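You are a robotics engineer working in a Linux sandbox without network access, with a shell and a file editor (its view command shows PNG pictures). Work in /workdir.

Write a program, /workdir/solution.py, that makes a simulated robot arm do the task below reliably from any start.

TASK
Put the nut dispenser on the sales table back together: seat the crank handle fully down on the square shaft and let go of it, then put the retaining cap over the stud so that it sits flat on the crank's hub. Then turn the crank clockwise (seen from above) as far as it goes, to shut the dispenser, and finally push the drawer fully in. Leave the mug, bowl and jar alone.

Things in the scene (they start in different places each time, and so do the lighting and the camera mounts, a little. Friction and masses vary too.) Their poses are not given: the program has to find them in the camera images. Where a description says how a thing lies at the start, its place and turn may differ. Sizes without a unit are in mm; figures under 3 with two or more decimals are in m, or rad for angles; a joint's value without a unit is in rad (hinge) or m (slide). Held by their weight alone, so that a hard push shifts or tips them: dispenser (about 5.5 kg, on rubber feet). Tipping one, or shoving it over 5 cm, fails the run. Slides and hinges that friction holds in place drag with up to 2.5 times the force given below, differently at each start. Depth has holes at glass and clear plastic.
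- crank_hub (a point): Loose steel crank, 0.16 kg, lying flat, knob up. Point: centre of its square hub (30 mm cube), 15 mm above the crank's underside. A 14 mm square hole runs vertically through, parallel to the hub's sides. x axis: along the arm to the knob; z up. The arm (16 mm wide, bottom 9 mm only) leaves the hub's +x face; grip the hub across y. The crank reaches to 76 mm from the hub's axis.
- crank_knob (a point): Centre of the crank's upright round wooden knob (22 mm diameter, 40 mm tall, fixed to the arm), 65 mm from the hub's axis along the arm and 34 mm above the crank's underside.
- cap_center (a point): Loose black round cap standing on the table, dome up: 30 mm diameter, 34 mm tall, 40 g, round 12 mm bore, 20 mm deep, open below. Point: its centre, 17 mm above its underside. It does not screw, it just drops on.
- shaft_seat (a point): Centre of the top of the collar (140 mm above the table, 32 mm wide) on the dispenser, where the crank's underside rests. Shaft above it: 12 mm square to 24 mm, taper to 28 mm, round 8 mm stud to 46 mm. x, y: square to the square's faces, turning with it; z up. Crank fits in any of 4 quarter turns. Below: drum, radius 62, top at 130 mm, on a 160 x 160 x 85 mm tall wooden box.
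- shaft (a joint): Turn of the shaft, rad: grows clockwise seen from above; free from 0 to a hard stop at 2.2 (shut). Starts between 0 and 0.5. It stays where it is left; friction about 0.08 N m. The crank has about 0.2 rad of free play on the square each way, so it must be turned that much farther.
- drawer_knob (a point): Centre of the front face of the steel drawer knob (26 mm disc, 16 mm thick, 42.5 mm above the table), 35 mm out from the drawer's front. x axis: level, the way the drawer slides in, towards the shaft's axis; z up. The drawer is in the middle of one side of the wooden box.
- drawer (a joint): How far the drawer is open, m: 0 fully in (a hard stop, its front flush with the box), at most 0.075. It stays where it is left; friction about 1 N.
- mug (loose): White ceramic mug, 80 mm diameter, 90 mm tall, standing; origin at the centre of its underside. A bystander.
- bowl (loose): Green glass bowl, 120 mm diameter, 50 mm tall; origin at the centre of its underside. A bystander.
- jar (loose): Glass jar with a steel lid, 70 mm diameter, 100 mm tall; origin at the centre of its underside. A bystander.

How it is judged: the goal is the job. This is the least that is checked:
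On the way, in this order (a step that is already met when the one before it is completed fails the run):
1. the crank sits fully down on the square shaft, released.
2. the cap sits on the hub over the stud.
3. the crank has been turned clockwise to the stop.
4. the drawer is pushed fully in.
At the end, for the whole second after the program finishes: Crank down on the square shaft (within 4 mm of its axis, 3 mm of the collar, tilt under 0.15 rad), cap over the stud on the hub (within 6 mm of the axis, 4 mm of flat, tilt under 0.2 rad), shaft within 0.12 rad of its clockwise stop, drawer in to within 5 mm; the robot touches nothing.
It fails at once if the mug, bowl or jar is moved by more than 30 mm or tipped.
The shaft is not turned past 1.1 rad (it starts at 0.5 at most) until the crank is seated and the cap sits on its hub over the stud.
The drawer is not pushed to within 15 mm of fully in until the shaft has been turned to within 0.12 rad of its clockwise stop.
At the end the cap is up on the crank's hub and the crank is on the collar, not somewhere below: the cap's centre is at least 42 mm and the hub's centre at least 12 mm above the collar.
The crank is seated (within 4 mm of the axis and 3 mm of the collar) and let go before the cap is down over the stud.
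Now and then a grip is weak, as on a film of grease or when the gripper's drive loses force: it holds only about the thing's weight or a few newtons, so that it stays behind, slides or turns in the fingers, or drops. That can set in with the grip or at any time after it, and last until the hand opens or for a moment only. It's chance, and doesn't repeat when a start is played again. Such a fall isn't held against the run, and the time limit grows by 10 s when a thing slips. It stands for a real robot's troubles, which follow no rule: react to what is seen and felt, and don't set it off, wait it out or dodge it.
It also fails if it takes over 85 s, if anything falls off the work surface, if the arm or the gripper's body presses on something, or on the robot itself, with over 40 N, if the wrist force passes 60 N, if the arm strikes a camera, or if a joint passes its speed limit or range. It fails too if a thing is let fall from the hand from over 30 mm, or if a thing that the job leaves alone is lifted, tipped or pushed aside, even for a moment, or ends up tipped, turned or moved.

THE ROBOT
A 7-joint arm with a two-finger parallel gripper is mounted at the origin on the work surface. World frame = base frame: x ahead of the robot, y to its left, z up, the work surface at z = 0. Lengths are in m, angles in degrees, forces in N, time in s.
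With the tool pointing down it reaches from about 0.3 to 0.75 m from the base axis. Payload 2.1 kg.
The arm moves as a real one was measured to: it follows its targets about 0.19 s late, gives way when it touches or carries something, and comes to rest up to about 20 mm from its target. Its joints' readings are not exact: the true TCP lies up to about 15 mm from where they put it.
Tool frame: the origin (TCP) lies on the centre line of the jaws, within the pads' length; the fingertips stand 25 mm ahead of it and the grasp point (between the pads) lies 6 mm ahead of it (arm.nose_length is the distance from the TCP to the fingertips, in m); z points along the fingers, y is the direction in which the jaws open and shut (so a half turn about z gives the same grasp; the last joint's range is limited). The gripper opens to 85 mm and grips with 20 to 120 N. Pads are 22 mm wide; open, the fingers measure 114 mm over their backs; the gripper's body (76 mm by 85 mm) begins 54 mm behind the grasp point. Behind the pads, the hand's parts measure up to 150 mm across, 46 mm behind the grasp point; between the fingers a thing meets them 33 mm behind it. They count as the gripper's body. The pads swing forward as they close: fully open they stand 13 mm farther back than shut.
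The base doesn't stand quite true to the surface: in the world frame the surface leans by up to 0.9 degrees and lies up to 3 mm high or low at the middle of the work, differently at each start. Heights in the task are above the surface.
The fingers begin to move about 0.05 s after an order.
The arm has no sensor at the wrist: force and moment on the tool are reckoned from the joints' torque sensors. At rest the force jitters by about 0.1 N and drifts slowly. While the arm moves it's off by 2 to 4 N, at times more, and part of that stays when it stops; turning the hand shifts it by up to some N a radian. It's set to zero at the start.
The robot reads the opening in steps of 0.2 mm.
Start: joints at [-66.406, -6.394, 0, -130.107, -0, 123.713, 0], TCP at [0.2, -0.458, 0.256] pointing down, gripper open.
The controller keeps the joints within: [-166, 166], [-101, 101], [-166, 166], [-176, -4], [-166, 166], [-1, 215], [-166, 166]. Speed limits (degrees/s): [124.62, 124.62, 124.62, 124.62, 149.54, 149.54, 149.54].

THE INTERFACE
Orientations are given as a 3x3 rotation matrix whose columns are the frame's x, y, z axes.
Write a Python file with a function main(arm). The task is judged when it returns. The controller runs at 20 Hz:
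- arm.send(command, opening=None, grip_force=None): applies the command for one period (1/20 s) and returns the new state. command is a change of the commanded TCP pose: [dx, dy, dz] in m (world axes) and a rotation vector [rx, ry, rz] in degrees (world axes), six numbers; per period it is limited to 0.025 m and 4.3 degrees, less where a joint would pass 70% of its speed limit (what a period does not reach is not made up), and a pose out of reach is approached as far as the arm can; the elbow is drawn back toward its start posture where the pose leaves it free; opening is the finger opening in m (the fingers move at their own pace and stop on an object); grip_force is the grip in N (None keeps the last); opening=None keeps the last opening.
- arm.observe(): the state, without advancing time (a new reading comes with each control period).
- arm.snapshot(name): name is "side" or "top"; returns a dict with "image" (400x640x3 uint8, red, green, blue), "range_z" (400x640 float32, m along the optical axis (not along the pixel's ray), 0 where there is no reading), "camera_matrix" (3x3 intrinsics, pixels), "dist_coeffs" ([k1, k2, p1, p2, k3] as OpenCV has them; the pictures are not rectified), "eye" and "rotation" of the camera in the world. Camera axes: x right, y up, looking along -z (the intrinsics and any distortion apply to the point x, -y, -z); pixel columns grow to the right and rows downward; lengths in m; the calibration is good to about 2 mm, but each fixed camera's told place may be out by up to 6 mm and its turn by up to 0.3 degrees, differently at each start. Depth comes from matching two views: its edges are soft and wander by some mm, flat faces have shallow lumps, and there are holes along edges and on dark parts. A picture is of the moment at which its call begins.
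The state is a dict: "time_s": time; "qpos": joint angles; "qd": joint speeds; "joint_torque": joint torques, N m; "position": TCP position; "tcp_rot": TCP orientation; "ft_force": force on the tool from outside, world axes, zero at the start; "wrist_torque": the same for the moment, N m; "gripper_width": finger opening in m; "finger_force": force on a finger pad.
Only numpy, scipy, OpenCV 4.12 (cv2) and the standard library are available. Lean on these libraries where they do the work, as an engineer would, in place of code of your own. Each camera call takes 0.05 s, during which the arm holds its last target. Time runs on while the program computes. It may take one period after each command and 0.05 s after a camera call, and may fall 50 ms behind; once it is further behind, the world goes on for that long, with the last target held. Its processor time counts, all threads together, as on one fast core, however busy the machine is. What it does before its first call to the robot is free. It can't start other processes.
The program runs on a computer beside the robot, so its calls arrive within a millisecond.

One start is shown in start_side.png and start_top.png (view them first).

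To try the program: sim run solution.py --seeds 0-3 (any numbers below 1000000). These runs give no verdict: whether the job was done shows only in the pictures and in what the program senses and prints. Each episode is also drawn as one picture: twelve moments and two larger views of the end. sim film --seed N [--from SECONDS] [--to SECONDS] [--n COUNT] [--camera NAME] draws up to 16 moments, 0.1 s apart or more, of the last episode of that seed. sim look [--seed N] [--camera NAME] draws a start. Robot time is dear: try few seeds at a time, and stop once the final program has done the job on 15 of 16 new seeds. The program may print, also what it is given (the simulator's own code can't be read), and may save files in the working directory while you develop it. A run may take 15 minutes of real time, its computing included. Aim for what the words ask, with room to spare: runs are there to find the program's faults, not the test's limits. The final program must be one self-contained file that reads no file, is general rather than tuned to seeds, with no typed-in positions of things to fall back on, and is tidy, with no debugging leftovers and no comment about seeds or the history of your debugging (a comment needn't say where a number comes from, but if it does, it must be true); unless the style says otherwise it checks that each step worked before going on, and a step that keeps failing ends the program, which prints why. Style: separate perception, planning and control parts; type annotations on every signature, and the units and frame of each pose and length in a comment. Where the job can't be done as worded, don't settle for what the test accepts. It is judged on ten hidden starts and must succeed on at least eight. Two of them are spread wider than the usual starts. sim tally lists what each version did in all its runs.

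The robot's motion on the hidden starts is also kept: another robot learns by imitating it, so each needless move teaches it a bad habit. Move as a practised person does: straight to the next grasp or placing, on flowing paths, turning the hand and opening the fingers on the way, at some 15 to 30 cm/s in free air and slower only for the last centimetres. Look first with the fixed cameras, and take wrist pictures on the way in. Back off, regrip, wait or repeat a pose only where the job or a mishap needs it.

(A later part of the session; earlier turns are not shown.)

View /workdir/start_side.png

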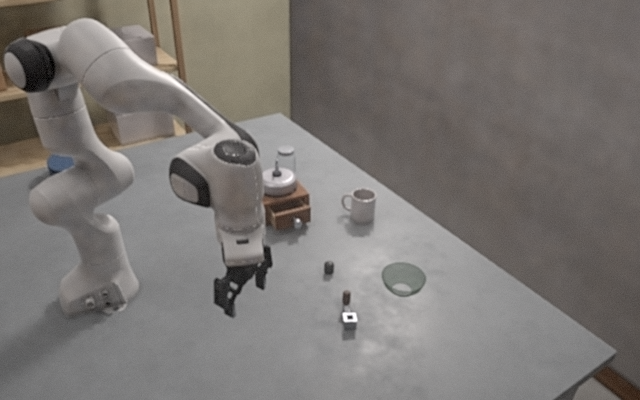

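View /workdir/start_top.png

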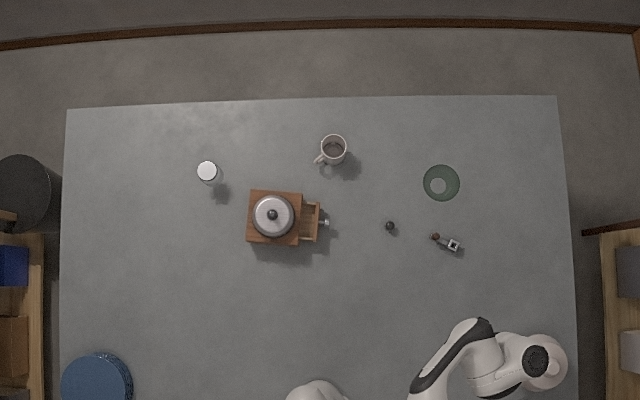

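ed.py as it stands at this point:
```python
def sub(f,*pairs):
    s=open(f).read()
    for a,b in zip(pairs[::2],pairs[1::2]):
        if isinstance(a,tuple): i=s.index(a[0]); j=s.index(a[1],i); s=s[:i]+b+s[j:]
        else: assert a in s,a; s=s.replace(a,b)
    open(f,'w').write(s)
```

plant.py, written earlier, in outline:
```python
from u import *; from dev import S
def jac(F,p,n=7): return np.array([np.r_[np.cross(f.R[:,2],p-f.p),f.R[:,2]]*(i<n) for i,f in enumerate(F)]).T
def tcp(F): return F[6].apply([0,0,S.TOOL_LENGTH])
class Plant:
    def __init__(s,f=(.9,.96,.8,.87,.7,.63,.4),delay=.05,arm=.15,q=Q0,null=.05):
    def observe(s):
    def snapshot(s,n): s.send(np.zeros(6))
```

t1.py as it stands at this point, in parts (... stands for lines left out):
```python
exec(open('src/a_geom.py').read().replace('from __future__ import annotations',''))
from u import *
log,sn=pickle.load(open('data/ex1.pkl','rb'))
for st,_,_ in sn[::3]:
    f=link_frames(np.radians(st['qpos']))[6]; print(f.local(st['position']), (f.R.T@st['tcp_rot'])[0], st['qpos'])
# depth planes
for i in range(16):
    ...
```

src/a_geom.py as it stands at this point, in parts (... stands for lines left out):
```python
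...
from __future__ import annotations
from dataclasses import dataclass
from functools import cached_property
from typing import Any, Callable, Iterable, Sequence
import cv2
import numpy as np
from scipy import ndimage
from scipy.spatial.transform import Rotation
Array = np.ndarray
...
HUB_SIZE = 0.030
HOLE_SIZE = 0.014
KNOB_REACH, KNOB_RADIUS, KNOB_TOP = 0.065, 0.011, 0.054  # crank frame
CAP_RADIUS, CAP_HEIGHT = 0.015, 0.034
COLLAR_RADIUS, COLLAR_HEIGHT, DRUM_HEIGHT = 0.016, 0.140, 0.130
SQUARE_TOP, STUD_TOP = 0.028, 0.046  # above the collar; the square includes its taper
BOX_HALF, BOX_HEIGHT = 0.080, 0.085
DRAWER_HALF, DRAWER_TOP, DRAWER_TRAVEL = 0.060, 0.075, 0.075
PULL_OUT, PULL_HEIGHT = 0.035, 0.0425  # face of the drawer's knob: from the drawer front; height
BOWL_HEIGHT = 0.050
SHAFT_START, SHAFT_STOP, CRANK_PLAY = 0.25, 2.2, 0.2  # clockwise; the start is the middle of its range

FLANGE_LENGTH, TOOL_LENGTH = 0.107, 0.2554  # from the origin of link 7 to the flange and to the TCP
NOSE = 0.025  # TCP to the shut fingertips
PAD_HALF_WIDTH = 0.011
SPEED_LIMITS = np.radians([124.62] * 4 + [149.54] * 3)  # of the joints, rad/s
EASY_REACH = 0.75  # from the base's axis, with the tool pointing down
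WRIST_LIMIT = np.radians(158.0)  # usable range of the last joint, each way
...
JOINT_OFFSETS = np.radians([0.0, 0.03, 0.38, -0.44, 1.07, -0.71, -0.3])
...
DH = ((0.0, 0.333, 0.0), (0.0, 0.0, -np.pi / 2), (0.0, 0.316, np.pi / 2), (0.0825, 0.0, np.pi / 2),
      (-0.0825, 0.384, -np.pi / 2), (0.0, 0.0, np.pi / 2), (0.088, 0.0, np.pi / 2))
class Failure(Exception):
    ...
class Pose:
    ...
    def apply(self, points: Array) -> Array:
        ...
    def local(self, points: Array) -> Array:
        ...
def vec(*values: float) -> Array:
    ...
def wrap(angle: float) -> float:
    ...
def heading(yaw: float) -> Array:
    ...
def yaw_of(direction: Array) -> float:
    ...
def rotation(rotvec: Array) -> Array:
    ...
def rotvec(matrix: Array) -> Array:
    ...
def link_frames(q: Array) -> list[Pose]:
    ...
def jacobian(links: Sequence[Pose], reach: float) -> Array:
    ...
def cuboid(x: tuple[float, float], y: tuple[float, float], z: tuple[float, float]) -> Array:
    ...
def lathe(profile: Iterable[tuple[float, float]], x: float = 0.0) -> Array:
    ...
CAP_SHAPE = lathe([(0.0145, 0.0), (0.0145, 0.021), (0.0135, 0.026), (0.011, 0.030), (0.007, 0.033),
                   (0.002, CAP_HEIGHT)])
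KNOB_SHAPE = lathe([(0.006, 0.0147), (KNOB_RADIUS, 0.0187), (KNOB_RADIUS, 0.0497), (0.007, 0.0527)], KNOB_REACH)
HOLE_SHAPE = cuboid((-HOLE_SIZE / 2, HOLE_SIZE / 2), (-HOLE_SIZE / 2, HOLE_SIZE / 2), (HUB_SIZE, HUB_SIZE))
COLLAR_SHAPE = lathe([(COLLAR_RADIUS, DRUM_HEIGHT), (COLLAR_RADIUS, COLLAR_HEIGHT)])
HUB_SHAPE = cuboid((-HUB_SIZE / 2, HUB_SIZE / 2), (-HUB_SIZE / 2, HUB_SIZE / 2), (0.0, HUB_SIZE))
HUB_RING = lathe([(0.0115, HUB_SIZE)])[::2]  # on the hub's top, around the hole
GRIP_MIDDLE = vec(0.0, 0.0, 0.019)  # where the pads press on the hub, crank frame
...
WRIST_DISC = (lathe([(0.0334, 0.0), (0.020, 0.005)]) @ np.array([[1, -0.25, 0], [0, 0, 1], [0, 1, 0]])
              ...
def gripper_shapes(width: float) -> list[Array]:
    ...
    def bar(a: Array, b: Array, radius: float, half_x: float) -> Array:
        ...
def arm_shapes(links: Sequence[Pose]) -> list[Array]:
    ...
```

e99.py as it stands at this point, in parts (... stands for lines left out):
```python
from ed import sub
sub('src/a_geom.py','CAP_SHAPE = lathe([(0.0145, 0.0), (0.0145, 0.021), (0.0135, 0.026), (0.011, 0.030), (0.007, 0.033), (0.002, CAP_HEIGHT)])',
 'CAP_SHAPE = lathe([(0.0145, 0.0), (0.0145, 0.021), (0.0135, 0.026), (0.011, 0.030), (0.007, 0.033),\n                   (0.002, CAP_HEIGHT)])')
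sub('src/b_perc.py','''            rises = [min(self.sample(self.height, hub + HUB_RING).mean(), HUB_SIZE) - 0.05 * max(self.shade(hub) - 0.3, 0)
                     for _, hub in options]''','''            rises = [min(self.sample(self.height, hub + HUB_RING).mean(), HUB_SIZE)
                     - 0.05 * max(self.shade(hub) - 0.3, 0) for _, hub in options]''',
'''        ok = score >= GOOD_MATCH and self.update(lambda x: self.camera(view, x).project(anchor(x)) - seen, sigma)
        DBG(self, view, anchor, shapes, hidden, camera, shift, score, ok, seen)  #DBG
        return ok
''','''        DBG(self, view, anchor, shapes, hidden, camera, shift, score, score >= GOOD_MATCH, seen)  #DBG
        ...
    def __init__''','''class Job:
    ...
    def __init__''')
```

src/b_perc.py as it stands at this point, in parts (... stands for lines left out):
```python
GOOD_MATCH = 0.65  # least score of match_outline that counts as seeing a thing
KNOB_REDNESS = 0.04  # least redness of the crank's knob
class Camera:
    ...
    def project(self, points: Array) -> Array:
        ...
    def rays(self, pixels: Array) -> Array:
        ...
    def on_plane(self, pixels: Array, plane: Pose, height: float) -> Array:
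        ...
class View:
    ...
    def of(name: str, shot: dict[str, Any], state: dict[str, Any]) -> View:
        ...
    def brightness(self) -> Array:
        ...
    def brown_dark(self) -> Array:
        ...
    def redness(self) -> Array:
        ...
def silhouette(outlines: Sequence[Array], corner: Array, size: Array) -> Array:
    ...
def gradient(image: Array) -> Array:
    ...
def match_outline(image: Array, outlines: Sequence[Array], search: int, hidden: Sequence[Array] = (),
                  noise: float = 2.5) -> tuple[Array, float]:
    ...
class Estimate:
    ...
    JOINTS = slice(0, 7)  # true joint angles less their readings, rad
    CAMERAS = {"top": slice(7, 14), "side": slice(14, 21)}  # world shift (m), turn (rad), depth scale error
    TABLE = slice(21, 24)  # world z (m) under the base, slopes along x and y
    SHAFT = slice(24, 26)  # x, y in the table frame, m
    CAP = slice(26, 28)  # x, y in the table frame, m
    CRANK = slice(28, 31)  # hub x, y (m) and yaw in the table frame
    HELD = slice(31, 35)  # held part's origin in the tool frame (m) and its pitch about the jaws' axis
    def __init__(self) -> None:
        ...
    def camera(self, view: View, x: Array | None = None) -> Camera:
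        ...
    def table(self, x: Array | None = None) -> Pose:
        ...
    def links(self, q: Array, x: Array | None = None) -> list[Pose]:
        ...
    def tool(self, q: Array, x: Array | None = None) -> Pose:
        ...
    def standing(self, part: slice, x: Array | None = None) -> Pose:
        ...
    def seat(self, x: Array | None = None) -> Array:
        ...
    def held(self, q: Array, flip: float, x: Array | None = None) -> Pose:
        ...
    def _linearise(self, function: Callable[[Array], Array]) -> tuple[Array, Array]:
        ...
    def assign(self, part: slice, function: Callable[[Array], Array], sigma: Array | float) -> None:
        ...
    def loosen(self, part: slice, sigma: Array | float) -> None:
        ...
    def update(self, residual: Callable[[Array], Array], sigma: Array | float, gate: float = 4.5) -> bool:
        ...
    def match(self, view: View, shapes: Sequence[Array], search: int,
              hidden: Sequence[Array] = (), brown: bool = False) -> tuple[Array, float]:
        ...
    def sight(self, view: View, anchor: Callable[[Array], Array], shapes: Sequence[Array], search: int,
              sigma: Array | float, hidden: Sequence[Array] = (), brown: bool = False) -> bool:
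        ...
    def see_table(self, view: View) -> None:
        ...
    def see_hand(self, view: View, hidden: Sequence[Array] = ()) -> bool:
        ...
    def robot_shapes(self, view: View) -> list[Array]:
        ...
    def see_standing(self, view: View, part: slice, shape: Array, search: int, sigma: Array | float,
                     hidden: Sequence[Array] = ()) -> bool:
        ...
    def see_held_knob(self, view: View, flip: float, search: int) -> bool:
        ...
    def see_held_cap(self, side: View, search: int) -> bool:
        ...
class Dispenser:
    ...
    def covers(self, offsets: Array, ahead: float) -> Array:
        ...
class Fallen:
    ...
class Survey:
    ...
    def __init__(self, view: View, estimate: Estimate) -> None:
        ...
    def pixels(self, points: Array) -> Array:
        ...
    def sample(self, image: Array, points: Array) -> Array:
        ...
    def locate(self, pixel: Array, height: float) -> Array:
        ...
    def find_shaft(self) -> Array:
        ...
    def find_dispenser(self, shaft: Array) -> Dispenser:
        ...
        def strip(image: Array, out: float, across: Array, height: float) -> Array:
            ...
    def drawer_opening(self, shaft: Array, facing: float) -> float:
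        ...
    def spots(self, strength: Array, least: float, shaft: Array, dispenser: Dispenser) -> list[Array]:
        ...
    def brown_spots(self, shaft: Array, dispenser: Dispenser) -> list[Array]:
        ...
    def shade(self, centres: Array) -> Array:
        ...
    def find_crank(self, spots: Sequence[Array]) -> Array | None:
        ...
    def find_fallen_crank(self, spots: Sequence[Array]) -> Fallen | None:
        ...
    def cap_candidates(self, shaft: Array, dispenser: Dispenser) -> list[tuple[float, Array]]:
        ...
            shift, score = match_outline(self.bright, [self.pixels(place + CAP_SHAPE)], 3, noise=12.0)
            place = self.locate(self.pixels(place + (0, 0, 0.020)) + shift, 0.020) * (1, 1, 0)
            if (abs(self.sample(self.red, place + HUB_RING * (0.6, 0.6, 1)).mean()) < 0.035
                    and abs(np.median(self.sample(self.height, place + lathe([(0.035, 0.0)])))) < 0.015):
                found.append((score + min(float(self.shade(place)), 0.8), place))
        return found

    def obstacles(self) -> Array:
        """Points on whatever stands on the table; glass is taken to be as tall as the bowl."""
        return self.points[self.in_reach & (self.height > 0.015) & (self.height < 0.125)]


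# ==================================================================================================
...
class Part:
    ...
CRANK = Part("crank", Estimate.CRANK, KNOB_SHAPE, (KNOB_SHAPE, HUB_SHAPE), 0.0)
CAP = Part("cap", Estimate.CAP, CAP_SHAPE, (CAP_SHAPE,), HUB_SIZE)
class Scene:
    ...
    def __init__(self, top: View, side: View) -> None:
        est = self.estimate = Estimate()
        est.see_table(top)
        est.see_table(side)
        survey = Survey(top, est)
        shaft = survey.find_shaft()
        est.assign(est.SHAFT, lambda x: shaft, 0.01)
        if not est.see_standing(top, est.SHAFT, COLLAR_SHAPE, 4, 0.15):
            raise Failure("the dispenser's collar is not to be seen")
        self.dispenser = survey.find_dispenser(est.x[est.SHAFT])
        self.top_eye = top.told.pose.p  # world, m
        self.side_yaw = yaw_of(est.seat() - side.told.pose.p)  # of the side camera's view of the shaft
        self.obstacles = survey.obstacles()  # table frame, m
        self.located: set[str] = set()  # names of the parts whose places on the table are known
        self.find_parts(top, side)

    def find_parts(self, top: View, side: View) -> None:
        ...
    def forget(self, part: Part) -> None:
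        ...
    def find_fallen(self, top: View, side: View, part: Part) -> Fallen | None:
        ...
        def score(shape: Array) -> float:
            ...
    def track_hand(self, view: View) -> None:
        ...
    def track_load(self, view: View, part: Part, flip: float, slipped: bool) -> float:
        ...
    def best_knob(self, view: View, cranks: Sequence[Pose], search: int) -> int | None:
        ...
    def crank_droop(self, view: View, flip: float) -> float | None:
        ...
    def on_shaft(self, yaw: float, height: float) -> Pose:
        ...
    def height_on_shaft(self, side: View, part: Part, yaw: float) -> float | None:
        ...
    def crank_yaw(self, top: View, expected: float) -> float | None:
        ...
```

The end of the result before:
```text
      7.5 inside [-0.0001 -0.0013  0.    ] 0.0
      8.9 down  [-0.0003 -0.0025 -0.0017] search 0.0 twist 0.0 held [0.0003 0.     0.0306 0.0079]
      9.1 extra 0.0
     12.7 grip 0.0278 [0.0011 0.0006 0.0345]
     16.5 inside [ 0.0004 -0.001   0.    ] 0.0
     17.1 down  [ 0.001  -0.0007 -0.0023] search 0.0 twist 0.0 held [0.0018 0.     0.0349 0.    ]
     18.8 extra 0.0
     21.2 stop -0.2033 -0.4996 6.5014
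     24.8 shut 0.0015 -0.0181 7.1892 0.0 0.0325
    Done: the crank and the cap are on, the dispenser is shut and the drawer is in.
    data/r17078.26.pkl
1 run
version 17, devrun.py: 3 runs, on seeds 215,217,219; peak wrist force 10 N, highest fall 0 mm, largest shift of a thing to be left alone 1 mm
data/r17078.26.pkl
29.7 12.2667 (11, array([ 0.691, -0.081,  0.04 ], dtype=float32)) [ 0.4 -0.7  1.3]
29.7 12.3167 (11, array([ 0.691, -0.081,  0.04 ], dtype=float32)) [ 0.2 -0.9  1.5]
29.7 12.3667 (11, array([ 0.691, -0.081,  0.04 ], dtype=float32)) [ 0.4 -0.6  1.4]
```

```bash
cd /workdir && cat > t32.py <<'E'
import sys,pickle,numpy as np,solution as S,cv2
V=lambda s:S.View.of(s[0],s[2],s[1]); T=[]
for f in ('17078.26','16980.80','17016.46'):
    R=pickle.load(open(f'data/r{f}.pkl','rb')); top=V(R['snap'][0])
    sc=S.Scene(top,V(R['snap'][1])); e=sc.estimate; sv=S.Survey(top,e); print(sc.top_eye,e.x[26:28],sc.side_yaw)
    raw=np.where(top.depth>0,sc.top_eye[2]+top.depth*0,0)
    h=cv2.applyColorMap(np.clip(sv.height/0.11*255,0,255).astype(np.uint8),cv2.COLORMAP_TURBO); h[top.depth==0]=255
    T.append(np.vstack([cv2.resize(x[120:250,160:470],None,fx=2.7,fy=2.7,interpolation=cv2.INTER_NEAREST) for x in (top.colour[...,::-1].astype(np.uint8),h)]))
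    if f=='17078.26':
        for st,a,*_ in R['log']:
            if 11.6<st['time_s']<13.4: print(round(st['time_s'],2),e.tool(np.radians(st['qpos'])).p.round(3),round(np.degrees(a[3])),st['gripper_width'],np.round(st['ft_force'],1))
cv2.imwrite('a.png',np.vstack([np.hstack(T[:2]),np.hstack([T[2],T[2]*0])]))
E
python3 t32.py
```

View /workdir/a.png

```text
[ 0.39845463 -0.00494397  1.63098686] [ 0.68074231 -0.16306892] 1.1359684314775826
11.62 [ 0.676 -0.166  0.097] -25 0.055913000000000004 [ 0.4 -2.3  0.1]
11.67 [ 0.676 -0.167  0.088] -25 0.055913000000000004 [ 0.6 -1.1  0.4]
11.72 [ 0.676 -0.166  0.079] -25 0.055913000000000004 [ 0.  -0.5  0.7]
11.77 [ 0.676 -0.165  0.071] -25 0.055913000000000004 [ 0.9 -0.6  0.2]
11.82 [ 0.676 -0.163  0.064] -25 0.055913000000000004 [ 0.9 -2.  -0.6]
11.87 [ 0.676 -0.162  0.058] -25 0.055913000000000004 [ 0.6 -2.2 -0.6]
11.92 [ 0.677 -0.161  0.053] -25 0.055913000000000004 [ 0. -2.  0.]
11.97 [ 0.677 -0.16   0.049] -25 0.055913000000000004 [ 0.4 -1.8  0.2]
12.02 [ 0.677 -0.16   0.046] -25 0.055913000000000004 [ 0.1 -2.6  0.1]
12.07 [ 0.678 -0.161  0.043] -25 0.055913000000000004 [-0.2 -2.2  0.4]
12.12 [ 0.678 -0.162  0.041] -25 0.055913000000000004 [ 0.2 -1.5  0.3]
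12.17 [ 0.678 -0.162  0.039] -25 0.055913000000000004 [ 0.6 -1.2  0.7]
12.22 [ 0.678 -0.163  0.038] -25 0.055913000000000004 [ 0.4 -0.9  1.1]
12.27 [ 0.678 -0.163  0.037] -25 0.055913000000000004 [ 0.4 -0.7  1.3]
12.32 [ 0.678 -0.163  0.037] -25 0.055913000000000004 [ 0.2 -0.9  1.5]
12.37 [ 0.678 -0.163  0.037] -25 0.055913000000000004 [ 0.4 -0.6  1.4]
12.42 [ 0.678 -0.163  0.037] -25 0.050167 [ 0.4 -0.7  1.7]
12.47 [ 0.678 -0.163  0.037] -25 0.042874 [ 0.5 -0.8  1.4]
12.52 [ 0.679 -0.163  0.037] -25 0.03536 [ 0.5 -0.9  1.5]
12.57 [ 0.679 -0.163  0.037] -25 0.028288 [-3.1 -0.3  9.5]
12.62 [ 0.679 -0.163  0.038] -25 0.027846 [ 0.2 -0.9  0.7]
12.67 [ 0.679 -0.163  0.038] -25 0.027846 [-0.4 -1.  -0.2]
12.72 [ 0.679 -0.163  0.037] -25 0.027846 [ 0.3 -1.   0.5]
12.77 [ 0.679 -0.162  0.037] -25 0.027846 [-0.1 -0.9 -0. ]
12.82 [ 0.679 -0.162  0.037] -25 0.027846 [-0.  -1.   0.1]
12.87 [ 0.679 -0.163  0.037] -25 0.027846 [ 0.1 -0.7 -0.1]
12.92 [ 0.679 -0.163  0.038] -25 0.027846 [ 0.2 -0.8 -0.5]
12.97 [ 0.68  -0.163  0.039] -25 0.027846 [-0.2 -0.7 -2. ]
13.02 [ 0.681 -0.164  0.042] -25 0.027846 [ 1.  -1.4 -2.7]
13.07 [ 0.681 -0.164  0.047] -25 0.027846 [ 1.2 -1.6 -2.6]
13.12 [ 0.682 -0.164  0.055] -25 0.027846 [ 1.4 -2.  -3.6]
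13.17 [ 0.682 -0.164  0.064] -25 0.027846 [ 1.7 -2.3 -3.6]
13.22 [ 0.682 -0.164  0.076] -25 0.027846 [ 1.7 -2.5 -3.3]
13.32 [ 0.682 -0.161  0.104] -25 0.027846 [ 0.9 -1.7 -1. ]
13.37 [ 0.682 -0.158  0.119] -25 0.027846 [ 1.1 -2.4 -0.2]
[ 0.38145353 -0.01454355  1.62763539] [ 0.63295101 -0.31842268] 1.067499185816882
[0.39654554 0.01037508 1.66036388] [ 0.63585144 -0.24495354] 1.0425283402433665
```

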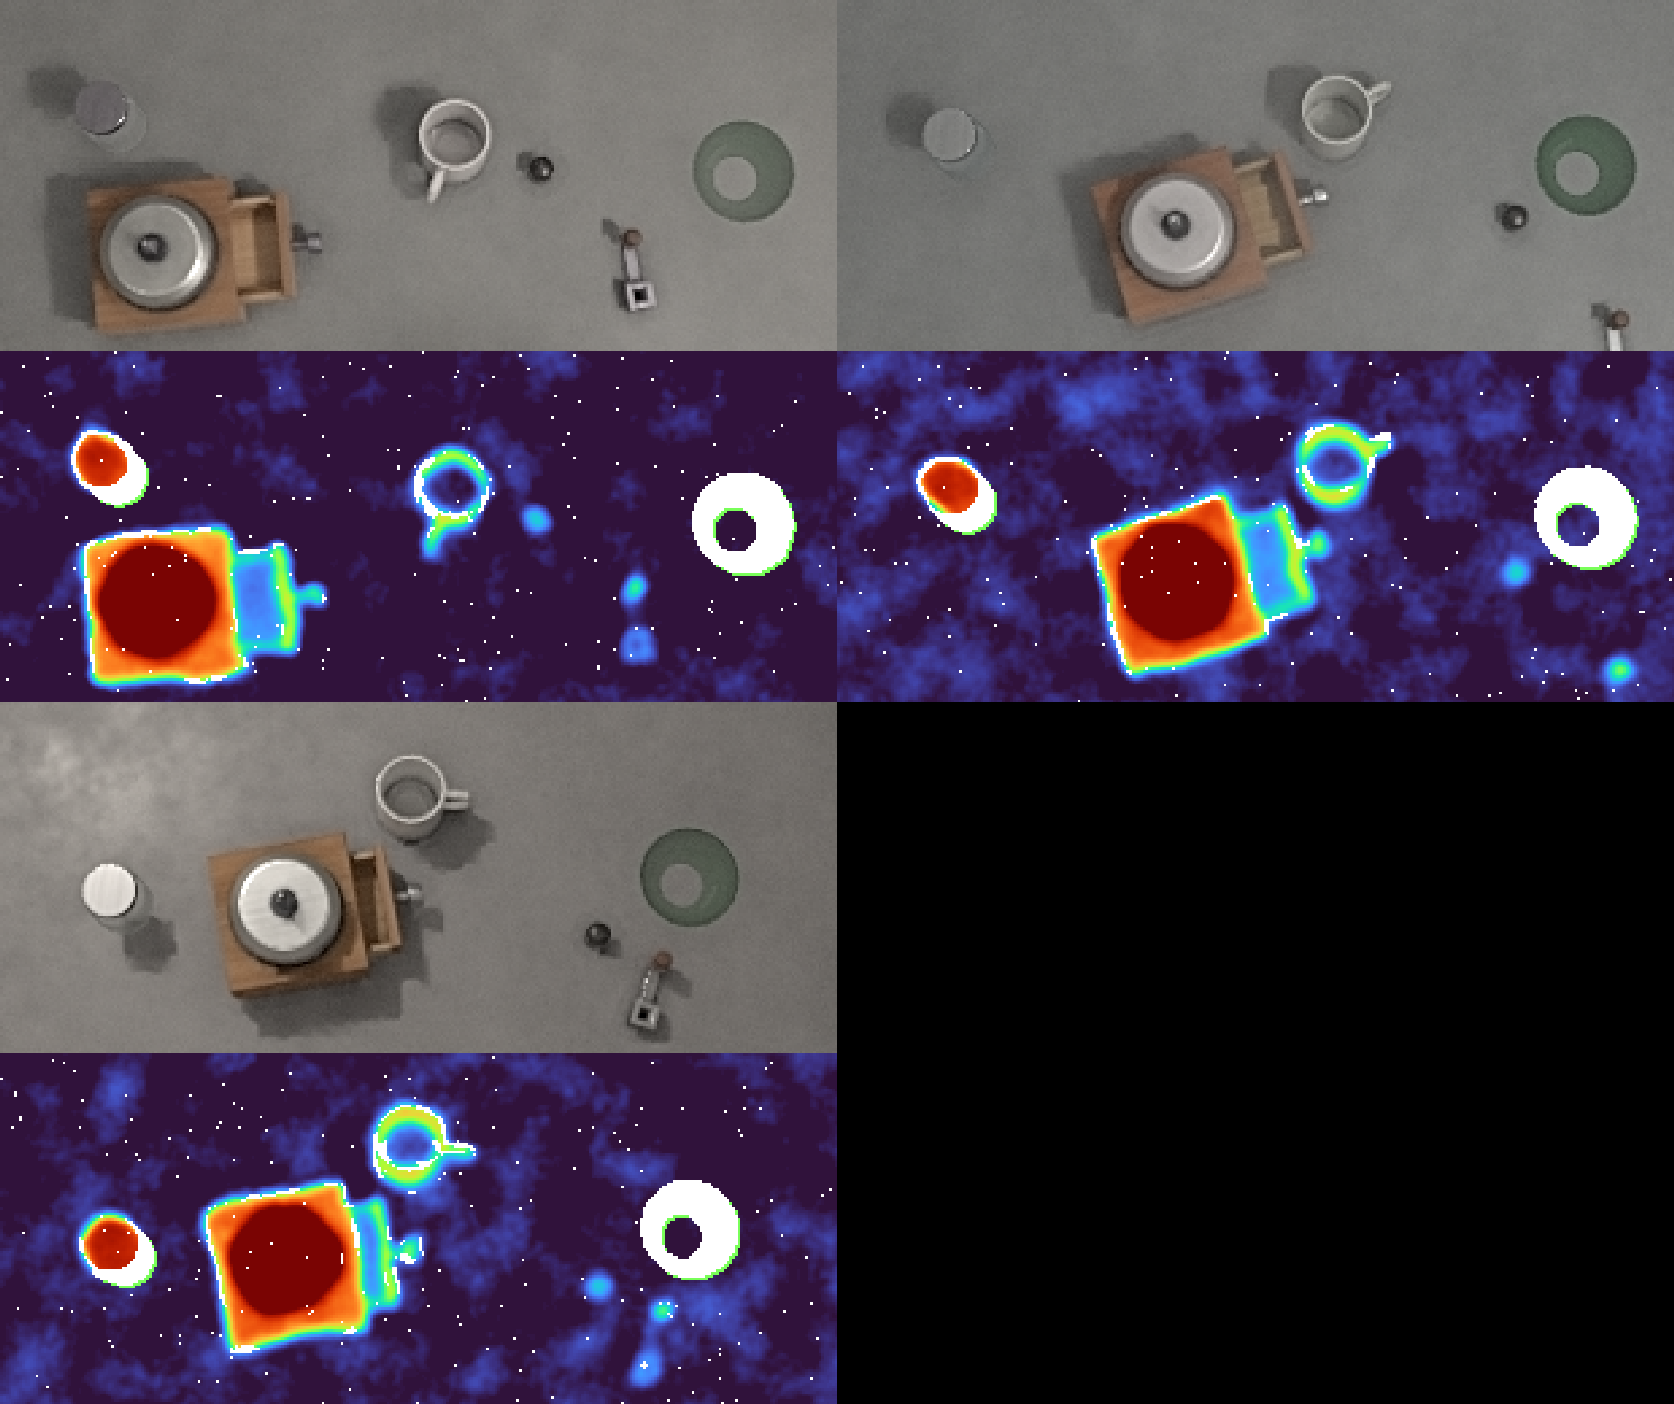

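```bash
cd /workdir && cat > e100.py <<'E'
from ed import sub
sub('src/a_geom.py','BOWL_HEIGHT = 0.050\n','BOWL_HEIGHT = 0.050\nMUG_RADIUS, MUG_HEIGHT = 0.040, 0.090\n')
sub('src/b_perc.py',('    def obstacles(self) -> Array:','\n\n# ====='),'''    def find_mug(self, shaft: Array, dispenser: Dispenser) -> Array:
        """Points on the top of the mug and of its handle; none if it isn't seen. In depth its thin wall is only
        a low ring, so that gives the place roughly, and the bright rim gives it exactly."""
        low = np.clip(self.height, 0, 0.05) * (self.in_reach & ~self.glass & (self.height < 0.125)
                                               & ~dispenser.covers(self.points[..., :2] - shaft, 0.0))
        radius = np.linalg.norm(np.diff(self.pixels(vec(*shaft, 0.06) + [(0, 0, 0), (MUG_RADIUS, 0, 0)]), axis=0))
        away = np.hypot(*np.mgrid[-20:21, -20:21]) / radius
        ring, hollow = np.abs(away - 0.95) < 0.15, away < 0.4
        strength = cv2.filter2D(low, -1, ring / ring.sum() - hollow / hollow.sum())
        self.dbg = strength  #DBG
        if strength.max() < 0.012:
            return np.empty((0, 3))
        rough = self.locate(vec(*np.unravel_index(strength.argmax(), strength.shape)[::-1]), 0.06) * (1, 1, 0)
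        places = rough + 0.0015 * np.mgrid[-7:8, -7:8, 0:1].reshape(3, -1).T
        inner, rim, outer = (self.sample(self.level, places[:, None] + lathe([(MUG_RADIUS + out, MUG_HEIGHT)])).mean(1)
                             for out in (-0.009, -0.002, 0.005))
        middle = places[np.argmax(2 * rim - inner - outer)]
        self.mug = middle, rough  #DBG
        tips = middle + lathe([(MUG_RADIUS + 0.020, 0.07)])
        rises = self.sample(low, tips)
        handle = heading(yaw_of((tips - middle).T @ np.maximum(rises - 0.7 * rises.max(), 0)))
        return middle + np.vstack([lathe([(MUG_RADIUS, MUG_HEIGHT)]),
                                   np.linspace(0.045, 0.075, 5)[:, None] * handle + (0, 0, 0.08)])

    def obstacles(self, shaft: Array, dispenser: Dispenser) -> Array:
        """Points on whatever stands on the table; glass is taken to be as tall as the bowl."""
        return np.vstack([self.points[self.in_reach & (self.height > 0.015) & (self.height < 0.125)],
                          self.find_mug(shaft, dispenser)])
''','survey.obstacles()','survey.obstacles(est.x[est.SHAFT], self.dispenser)')
E
python3 e100.py; python3 build.py; cat u.py dev.py | head -60
cat > t33.py <<'E'
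from t14 import *
for f in ('17078.26','16980.80','17016.46'):
    sn=pickle.load(open(f'data/r{f}.pkl','rb'))['snap']; D.append((f,V(sn[0]),V(sn[1])))
if __name__=='__main__':
  T=[];Q=[]
  for i,top,side in D:
    sc=S.Scene(top,side); e=sc.estimate; sv=S.Survey(top,e); t=time.time(); m=sv.find_mug(e.x[24:26],sc.dispenser); t=time.time()-t
    s=sv.dbg.copy(); r,c=np.unravel_index(s.argmax(),s.shape); mx=s.max(); s[r-25:r+25,c-25:c+25]=0
    Q.append((mx,s.max(),np.linalg.norm(sv.mug[0]-sv.mug[1]),t,np.linalg.norm(sv.mug[0][:2]-e.x[26:28]),np.linalg.norm(sv.mug[0][:2]-e.x[28:30])))
    im=cv2.resize(np.clip(top.colour*1.2,0,255).astype(np.uint8)[r-28:r+28,c-28:c+28],None,fx=3,fy=3,interpolation=cv2.INTER_CUBIC)
    for p in sv.pixels(m): cv2.circle(im,tuple(((p-(c-28,r-28)+.5)*3-.5).round().astype(int).tolist()),1,(255,0,0),-1)
    T.append(im)
  Q=np.array(Q); print(np.sort(Q,0)[[0,1,2,3,44,-3,-2,-1]]); sheet('a.png',10,T)
  for w in (0,.028,.044,.056):
    P=np.vstack([np.linspace(a,b,30) for s in S.gripper_shapes(w) for a in s[::1] for b in s[::3]]); 
    print(w,[(r,round(np.abs(P[.025-P[:,2]<r/1e3,1]).max()*1e3)) for r in (20,30,40,50,58,65,75,85,95)])
E
python3 t33.py
```

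View /workdir/a.png

```text
import pickle,numpy as np,cv2
np.set_printoptions(precision=4,suppress=True,linewidth=170)
def load(i): return pickle.load(open(f'data/st{i}.pkl','rb'))
def cloud(s,z=None):
    z=s['range_z'] if z is None else z
    u,v=np.meshgrid(np.arange(640.),np.arange(400.))
    n=cv2.undistortPoints(np.stack([u,v],-1).reshape(-1,1,2),s['camera_matrix'],s['dist_coeffs']).reshape(400,640,2)
    r=np.dstack([n[...,0],-n[...,1],-np.ones((400,640))])@s['rotation'].T
    return s['eye']+r*z[...,None]
def up(a,k): return cv2.resize(a,None,fx=k,fy=k,interpolation=cv2.INTER_NEAREST)
def hm(h,ok,lo=-.01,hi=.2):
    c=cv2.applyColorMap(np.clip((h-lo)/(hi-lo)*255,0,255).astype(np.uint8),cv2.COLORMAP_TURBO); c[~ok]=0; return c
def proj(s,p):
    q=(np.atleast_2d(p)-s['eye'])@s['rotation']*[1,-1,-1]
    return cv2.projectPoints(q,np.zeros(3),np.zeros(3),s['camera_matrix'],s['dist_coeffs'])[0][:,0]
def plot(panels,fn,W=1700,H=200):
    out=[]
    for name,t,Y in panels:
        Y=np.asarray(Y,float).reshape(len(t),-1); t=np.asarray(t); im=np.full((H,W,3),255,np.uint8); lo,hi=np.nanmin(Y),np.nanmax(Y)+1e-9
        fy=lambda y:H-8-(y-lo)/(hi-lo)*(H-16); fx=lambda x:50+(x-t[0])/(t[-1]-t[0])*(W-55)
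        st=10**np.floor(np.log10((hi-lo)/2)); st*= 2 if (hi-lo)/st>9 else 1
        for g in np.arange(np.ceil(lo/st)*st,hi,st):
            cv2.line(im,(50,int(fy(g))),(W,int(fy(g))),(220,220,220)); cv2.putText(im,f'{g:.3g}',(0,int(fy(g))+4),0,.4,(0,0,0))
        for g in np.arange(np.ceil(t[0]),t[-1]):
            cv2.line(im,(int(fx(g)),0),(int(fx(g)),H),(230,230,230)); cv2.putText(im,f'{g:.0f}',(int(fx(g)),H-2),0,.35,(0,0,0))
        for k in range(Y.shape[1]):
            cv2.polylines(im,[np.c_[fx(t),fy(Y[:,k])].astype(np.int32)],False,[(0,0,220),(0,160,0),(220,0,0),(0,160,200),(200,0,200),(150,150,0),(0,0,0)][k%7],1,cv2.LINE_AA)
        cv2.putText(im,name,(60,14),0,.5,(0,0,0)); im[-1]=0; out.append(im)
    cv2.imwrite(fn,np.vstack(out))
import sys,types,glob,numpy as np,cv2
TILES=[];ROWS=[]
def DBG(est,view,anchor,shapes,hidden,camera,shift,score,ok,seen):
    pts=[camera.project(s)+shift for s in shapes]; a=np.vstack(pts); c=np.round((a.min(0)+a.max(0))/2); n=int(max(np.ptp(a,axis=0).max()+10,24))//2*2+1
    im=cv2.getRectSubPix(view.colour,(n,n),tuple(c)); im=np.clip(im*(150/np.percentile(im,85)),0,255).astype(np.uint8); k=210/n
    im=cv2.resize(im,(210,210),interpolation=cv2.INTER_CUBIC); m=np.zeros((210,210),np.uint8)
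    for p in pts: cv2.fillConvexPoly(m,cv2.convexHull(np.round((p-c+n/2)*k-.5).astype(np.int32)),255)
    cv2.drawContours(im,cv2.findContours(m,cv2.RETR_LIST,cv2.CHAIN_APPROX_NONE)[0],-1,(0,255,0) if ok else (255,0,0),1)
    cv2.putText(im,f'{view.name[0]} {score:.2f} {shift[0]:.1f},{shift[1]:.1f}',(2,14),0,.5,(255,255,0)); TILES.append(im); ROWS.append((view.name,shift.copy(),score,ok))
def sheet(fn,w=8,T=None):
    T=list(TILES if T is None else T); T+=[T[0]*0]*(-len(T)%w); cv2.imwrite(fn,np.vstack([np.hstack(T[i:i+w]) for i in range(0,len(T),w)])[...,::-1])
S=types.ModuleType('S'); sys.modules['S']=S; S.DBG=DBG
exec(compile(''.join(open(f).read() for f in sorted(glob.glob('src/*.py'))),'S','exec'),S.__dict__)
[[0.0256 0.018  0.     0.0104 0.086  0.1904]
 [0.0276 0.0181 0.     0.0104 0.1012 0.2106]
 [0.0281 0.0181 0.     0.0105 0.1044 0.2235]
 [0.0299 0.0181 0.     0.0105 0.1163 0.2375]
 [0.0362 0.0185 0.0021 0.0114 0.2514 0.3935]
 [0.0402 0.0196 0.0054 0.0137 0.3669 0.523 ]
 [0.0404 0.0197 0.006  0.0139 0.3803 0.544 ]
 [0.0405 0.0206 0.0075 0.016  0.3943 0.5531]]
0 [(20, 12), (30, 12), (40, 12), (50, 30), (58, 36), (65, 42), (75, 50), (85, 58), (95, 58)]
0.028 [(20, 26), (30, 26), (40, 26), (50, 44), (58, 47), (65, 50), (75, 55), (85, 59), (95, 63)]
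0.044 [(20, 34), (30, 34), (40, 34), (50, 51), (58, 54), (65, 56), (75, 58), (85, 61), (95, 65)]
0.056 [(20, 40), (30, 40), (40, 40), (50, 50), (58, 59), (65, 60), (75, 62), (85, 63), (95, 65)]
```

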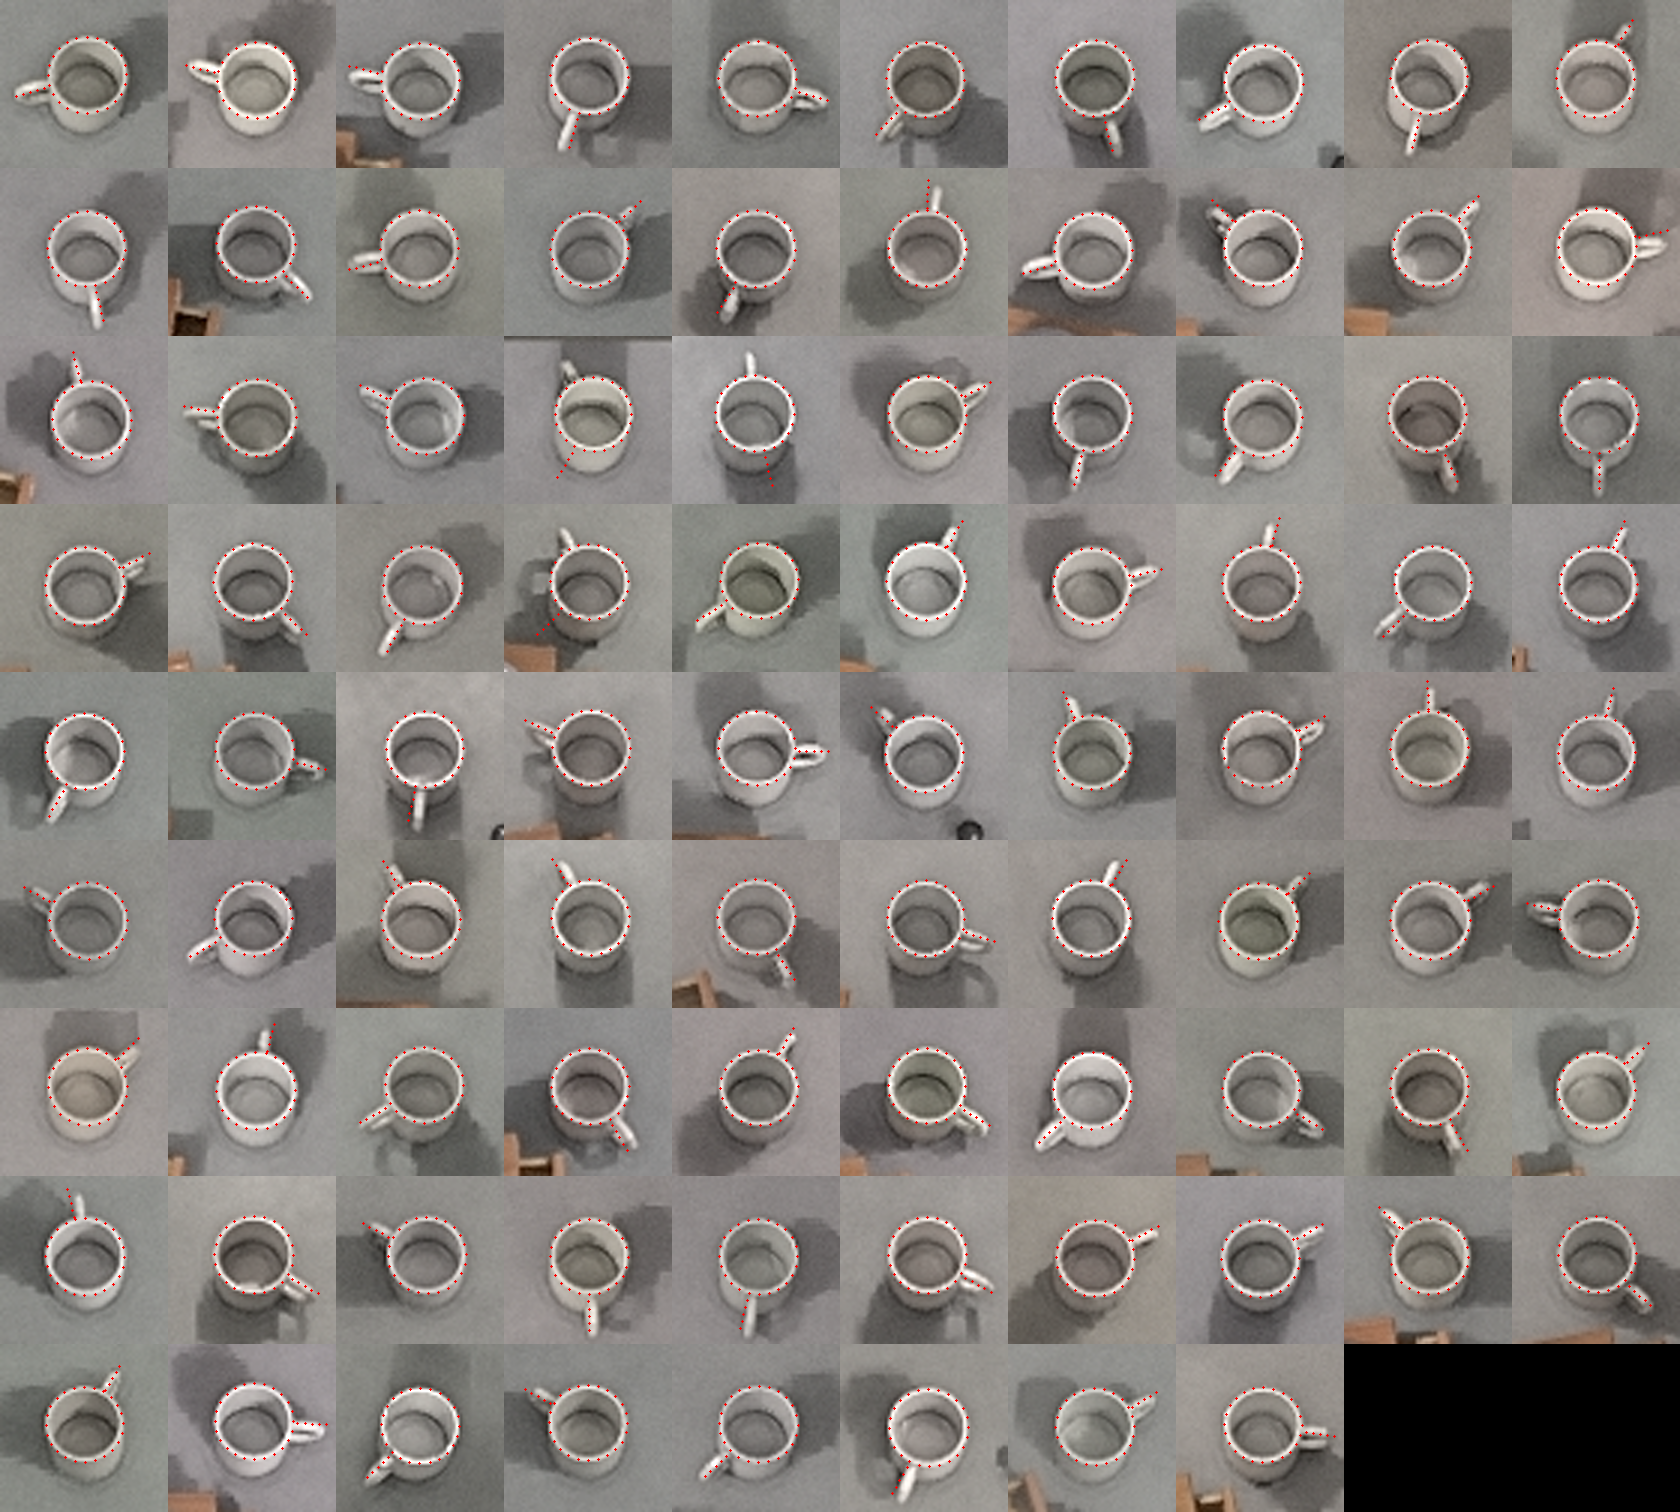

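```bash
cd /workdir && cat > e101.py <<'E'
from ed import sub
sub('src/b_perc.py','''        if strength.max() < 0.012:
            return np.empty((0, 3))
''','','''Points on the top of the mug and of its handle; none if it isn't seen. In depth its thin wall is only
        a low ring, so that gives the place roughly, and the bright rim gives it exactly.''','''Points on the top of the mug and of its handle. In depth its thin wall is only a low ring, which
        gives the place roughly; the bright rim gives it exactly.''',
"lathe([(MUG_RADIUS + 0.020, 0.07)])","lathe([(MUG_RADIUS + 0.024, 0.05)])")
E
python3 e101.py; python3 build.py; python3 t33.py | head -8
cat > t34.py <<'E'
from t33 import *; from plant import Plant
from scipy.spatial import ConvexHull
S.NOTE=lambda *a:None
HC={}
def hulls(w):
    w=round(w,3)
    if w not in HC: HC[w]=[ConvexHull(s).equations for s in S.gripper_shapes(w)+[S.cuboid((-.038,.038),(-.0425,.0425),(-.15,-.048))]]
    return HC[w]
def gap(e,v,w,ow,extra=()):
    l=S.Pose(v[:3],S.tool_axes(e.table(),v[3])).local(ow); l=l[np.linalg.norm(l,axis=1)<.16]
    if not len(l): return .1
    return min((l@q[:,:3].T+q[:,3]).max(1).min() for q in [*hulls(w),*extra])
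def sweep(e,path,w,ow,extra=()):
    g=[(gap(e,path.at(t)[0],w,ow,extra),path.at(t)[0][2]) for t in np.linspace(0,path.duration,50)]; return min(g)
for i,top,side in D:
    j=S.Job.__new__(S.Job); j.scene=sc=S.Scene(top,side); j.estimate=e=sc.estimate; j.hand=h=S.Hand(Plant(),e); row=[];inf=[]
    dp=sc.dispenser; o=sc.obstacles; k=~dp.covers(o[:,:2]-e.x[24:26],.049)
    for part in (S.CRANK,S.CAP):
        for out in part.outlines: k&=np.linalg.norm((o-e.table().local(e.standing(part.state).apply(out.mean(0))))[:,:2],axis=1)>.034
    k[-29:]=True; o=o[k]; o=np.vstack([o,*[o[-29:]-(0,0,z) for z in (.015,.03,.045)]]); ow=e.table().apply(o)
    for part in (S.CRANK,S.CAP):
        g=j.plan_grasp(part); goal=S.Aim(e.standing(part.state).apply((.032)*S.UP),g.take_yaw)
        row.append(sweep(e,S.Path(h.aim,j.corners_to(goal.p),goal),g.opening,ow)); h.aim=goal; sc.forget(part)
        up=S.Aim(sc.on_shaft(0,.06+.032).p,g.put_yaw)
        ex=[ConvexHull(s*(g.flip,1,-1)+(0,0,.032)).equations for s in ((S.cuboid((-.015,.076),(-.015,.015),(0,.054)),) if part is S.CRANK else (S.CAP_SHAPE,))]
        row.append(sweep(e,S.Path(h.aim,j.corners_to(up.p),up),.029,ow,ex)); h.aim=S.Aim(sc.on_shaft(0,part.rest+.032).p,g.put_yaw); inf+=[round(np.degrees(g.take_yaw-g.put_yaw)),g.opening]
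    st=S.vec(*e.x[24:26],0)+S.heading(dp.facing)*(.126+dp.opening+.014); oo=sc.obstacles[~dp.covers(sc.obstacles[:,:2]-e.x[24:26],.049)]; y,hh=S.plan_push(st,dp.facing,-2,oo)
    a=S.Aim(e.table().apply(st+(0,0,hh+.025)),y); h.aim=S.Aim(sc.on_shaft(dp.facing-2.4,.049).apply([.065,0,0]),y)
    row.append(sweep(e,S.Path(h.aim,[j.over(h.aim.p,S.CLEAR_HEIGHT+.008),j.over(a.p,S.CLEAR_HEIGHT-.02)],a),0,ow))
    row.append(sweep(e,S.Path(a,[],S.Aim(a.p-(dp.opening+.014)*S.heading(dp.facing),y)),0,ow))
    row=np.array(row)*1e3
    if row[:,0].min()<20 or inf[2]: print(i,row[:,0].round().astype(int),'z',round(row[row[:,0].argmin(),1]),inf,round(np.degrees(y-dp.facing)),hh)
E
python3 t34.py
```

View /workdir/a.png

```text
[[0.0256 0.018  0.     0.0122 0.086  0.1904]
 [0.0276 0.0181 0.     0.0124 0.1012 0.2106]
 [0.0281 0.0181 0.     0.0125 0.1044 0.2235]
 [0.0299 0.0181 0.     0.0125 0.1163 0.2375]
 [0.0362 0.0185 0.0021 0.0131 0.2514 0.3935]
 [0.0402 0.0196 0.0054 0.0164 0.3669 0.523 ]
 [0.0404 0.0197 0.006  0.0164 0.3803 0.544 ]
 [0.0405 0.0206 0.0075 0.0166 0.3943 0.5531]]
0 [ 70  44  23  23 100  69] z 49 [41, 0.06, -20, 0.056] 0 0.0325
1 [32 43 75 74 16 15] z 55 [57, 0.06, 0, 0.056] 10 0.0325
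7 [ 60 100  20  20 100 100] z 31 [1, 0.06, 40, 0.056] 0 0.0325
14 [ 16  20 100 100  46  46] z 33 [-97, 0.044, 0, 0.056] 0 0.0325
103 [ 72  91  27  27 100  81] z 32 [-22, 0.06, 20, 0.056] 0 0.0325
104 [ 9 12 75 75 31 31] z 25 [61, 0.044, 0, 0.056] 0 0.0325
105 [30 41 21 21 49 49] z 48 [-114, 0.06, -40, 0.056] 0 0.0325
118 [ 68 100  21  21  43  42] z 53 [17, 0.06, 30, 0.056] 0 0.0325
119 [46 68 22 22 79 78] z 40 [4, 0.06, -30, 0.056] 0 0.0325
122 [ 16  21  44  44 100  80] z 33 [-87, 0.044, 0, 0.056] 0 0.0325
126 [13 19 27 27 23 23] z 35 [38, 0.044, 60, 0.056] 0 0.0325
127 [ 58 100  87  87  58  57] z 57 [-64, 0.06, -10, 0.044] 0 0.0325
129 [ 24  29   7   7 100 100] z 36 [-47, 0.06, 60, 0.056] 0 0.0325
133 [64 64 24 24 36 36] z 35 [-57, 0.06, -40, 0.056] 0 0.0325
136 [70 54 87 87 72 72] z 56 [-35, 0.06, -10, 0.056] 0 0.0325
138 [52 99 46 46  7  7] z 54 [-91, 0.06, 0, 0.056] 10 0.0325
147 [32 52 20 20 22 22] z 52 [36, 0.06, 50, 0.056] 0 0.0325
149 [ 68 100  35  46  17  17] z 54 [-11, 0.06, 0, 0.056] 0 0.0325
154 [56 18 41 41 97 96] z 76 [-9, 0.06, 0, 0.056] 0 0.0325
156 [30 30 63 63 16 16] z 59 [19, 0.06, 0, 0.056] 0 0.0325
157 [ 70 100  25  25 100  81] z 44 [-23, 0.06, 20, 0.056] 0 0.0325
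163 [17 20 31 31 52 48] z 32 [-86, 0.044, 0, 0.056] 0 0.0325
15367.72 [ 55 100  43  43  17  17] z 60 [-15, 0.06, 0, 0.056] 0 0.0325
15361.43 [ 77 100 100 100  90  80] z 212 [-112, 0.06, -20, 0.056] 0 0.0325
17078.26 [47 47 19 19 50 50] z 48 [19, 0.06, -50, 0.056] 0 0.0325
16980.80 [ 50 100  21  21   6   6] z 54 [4, 0.06, -20, 0.056] -10 0.0325
```

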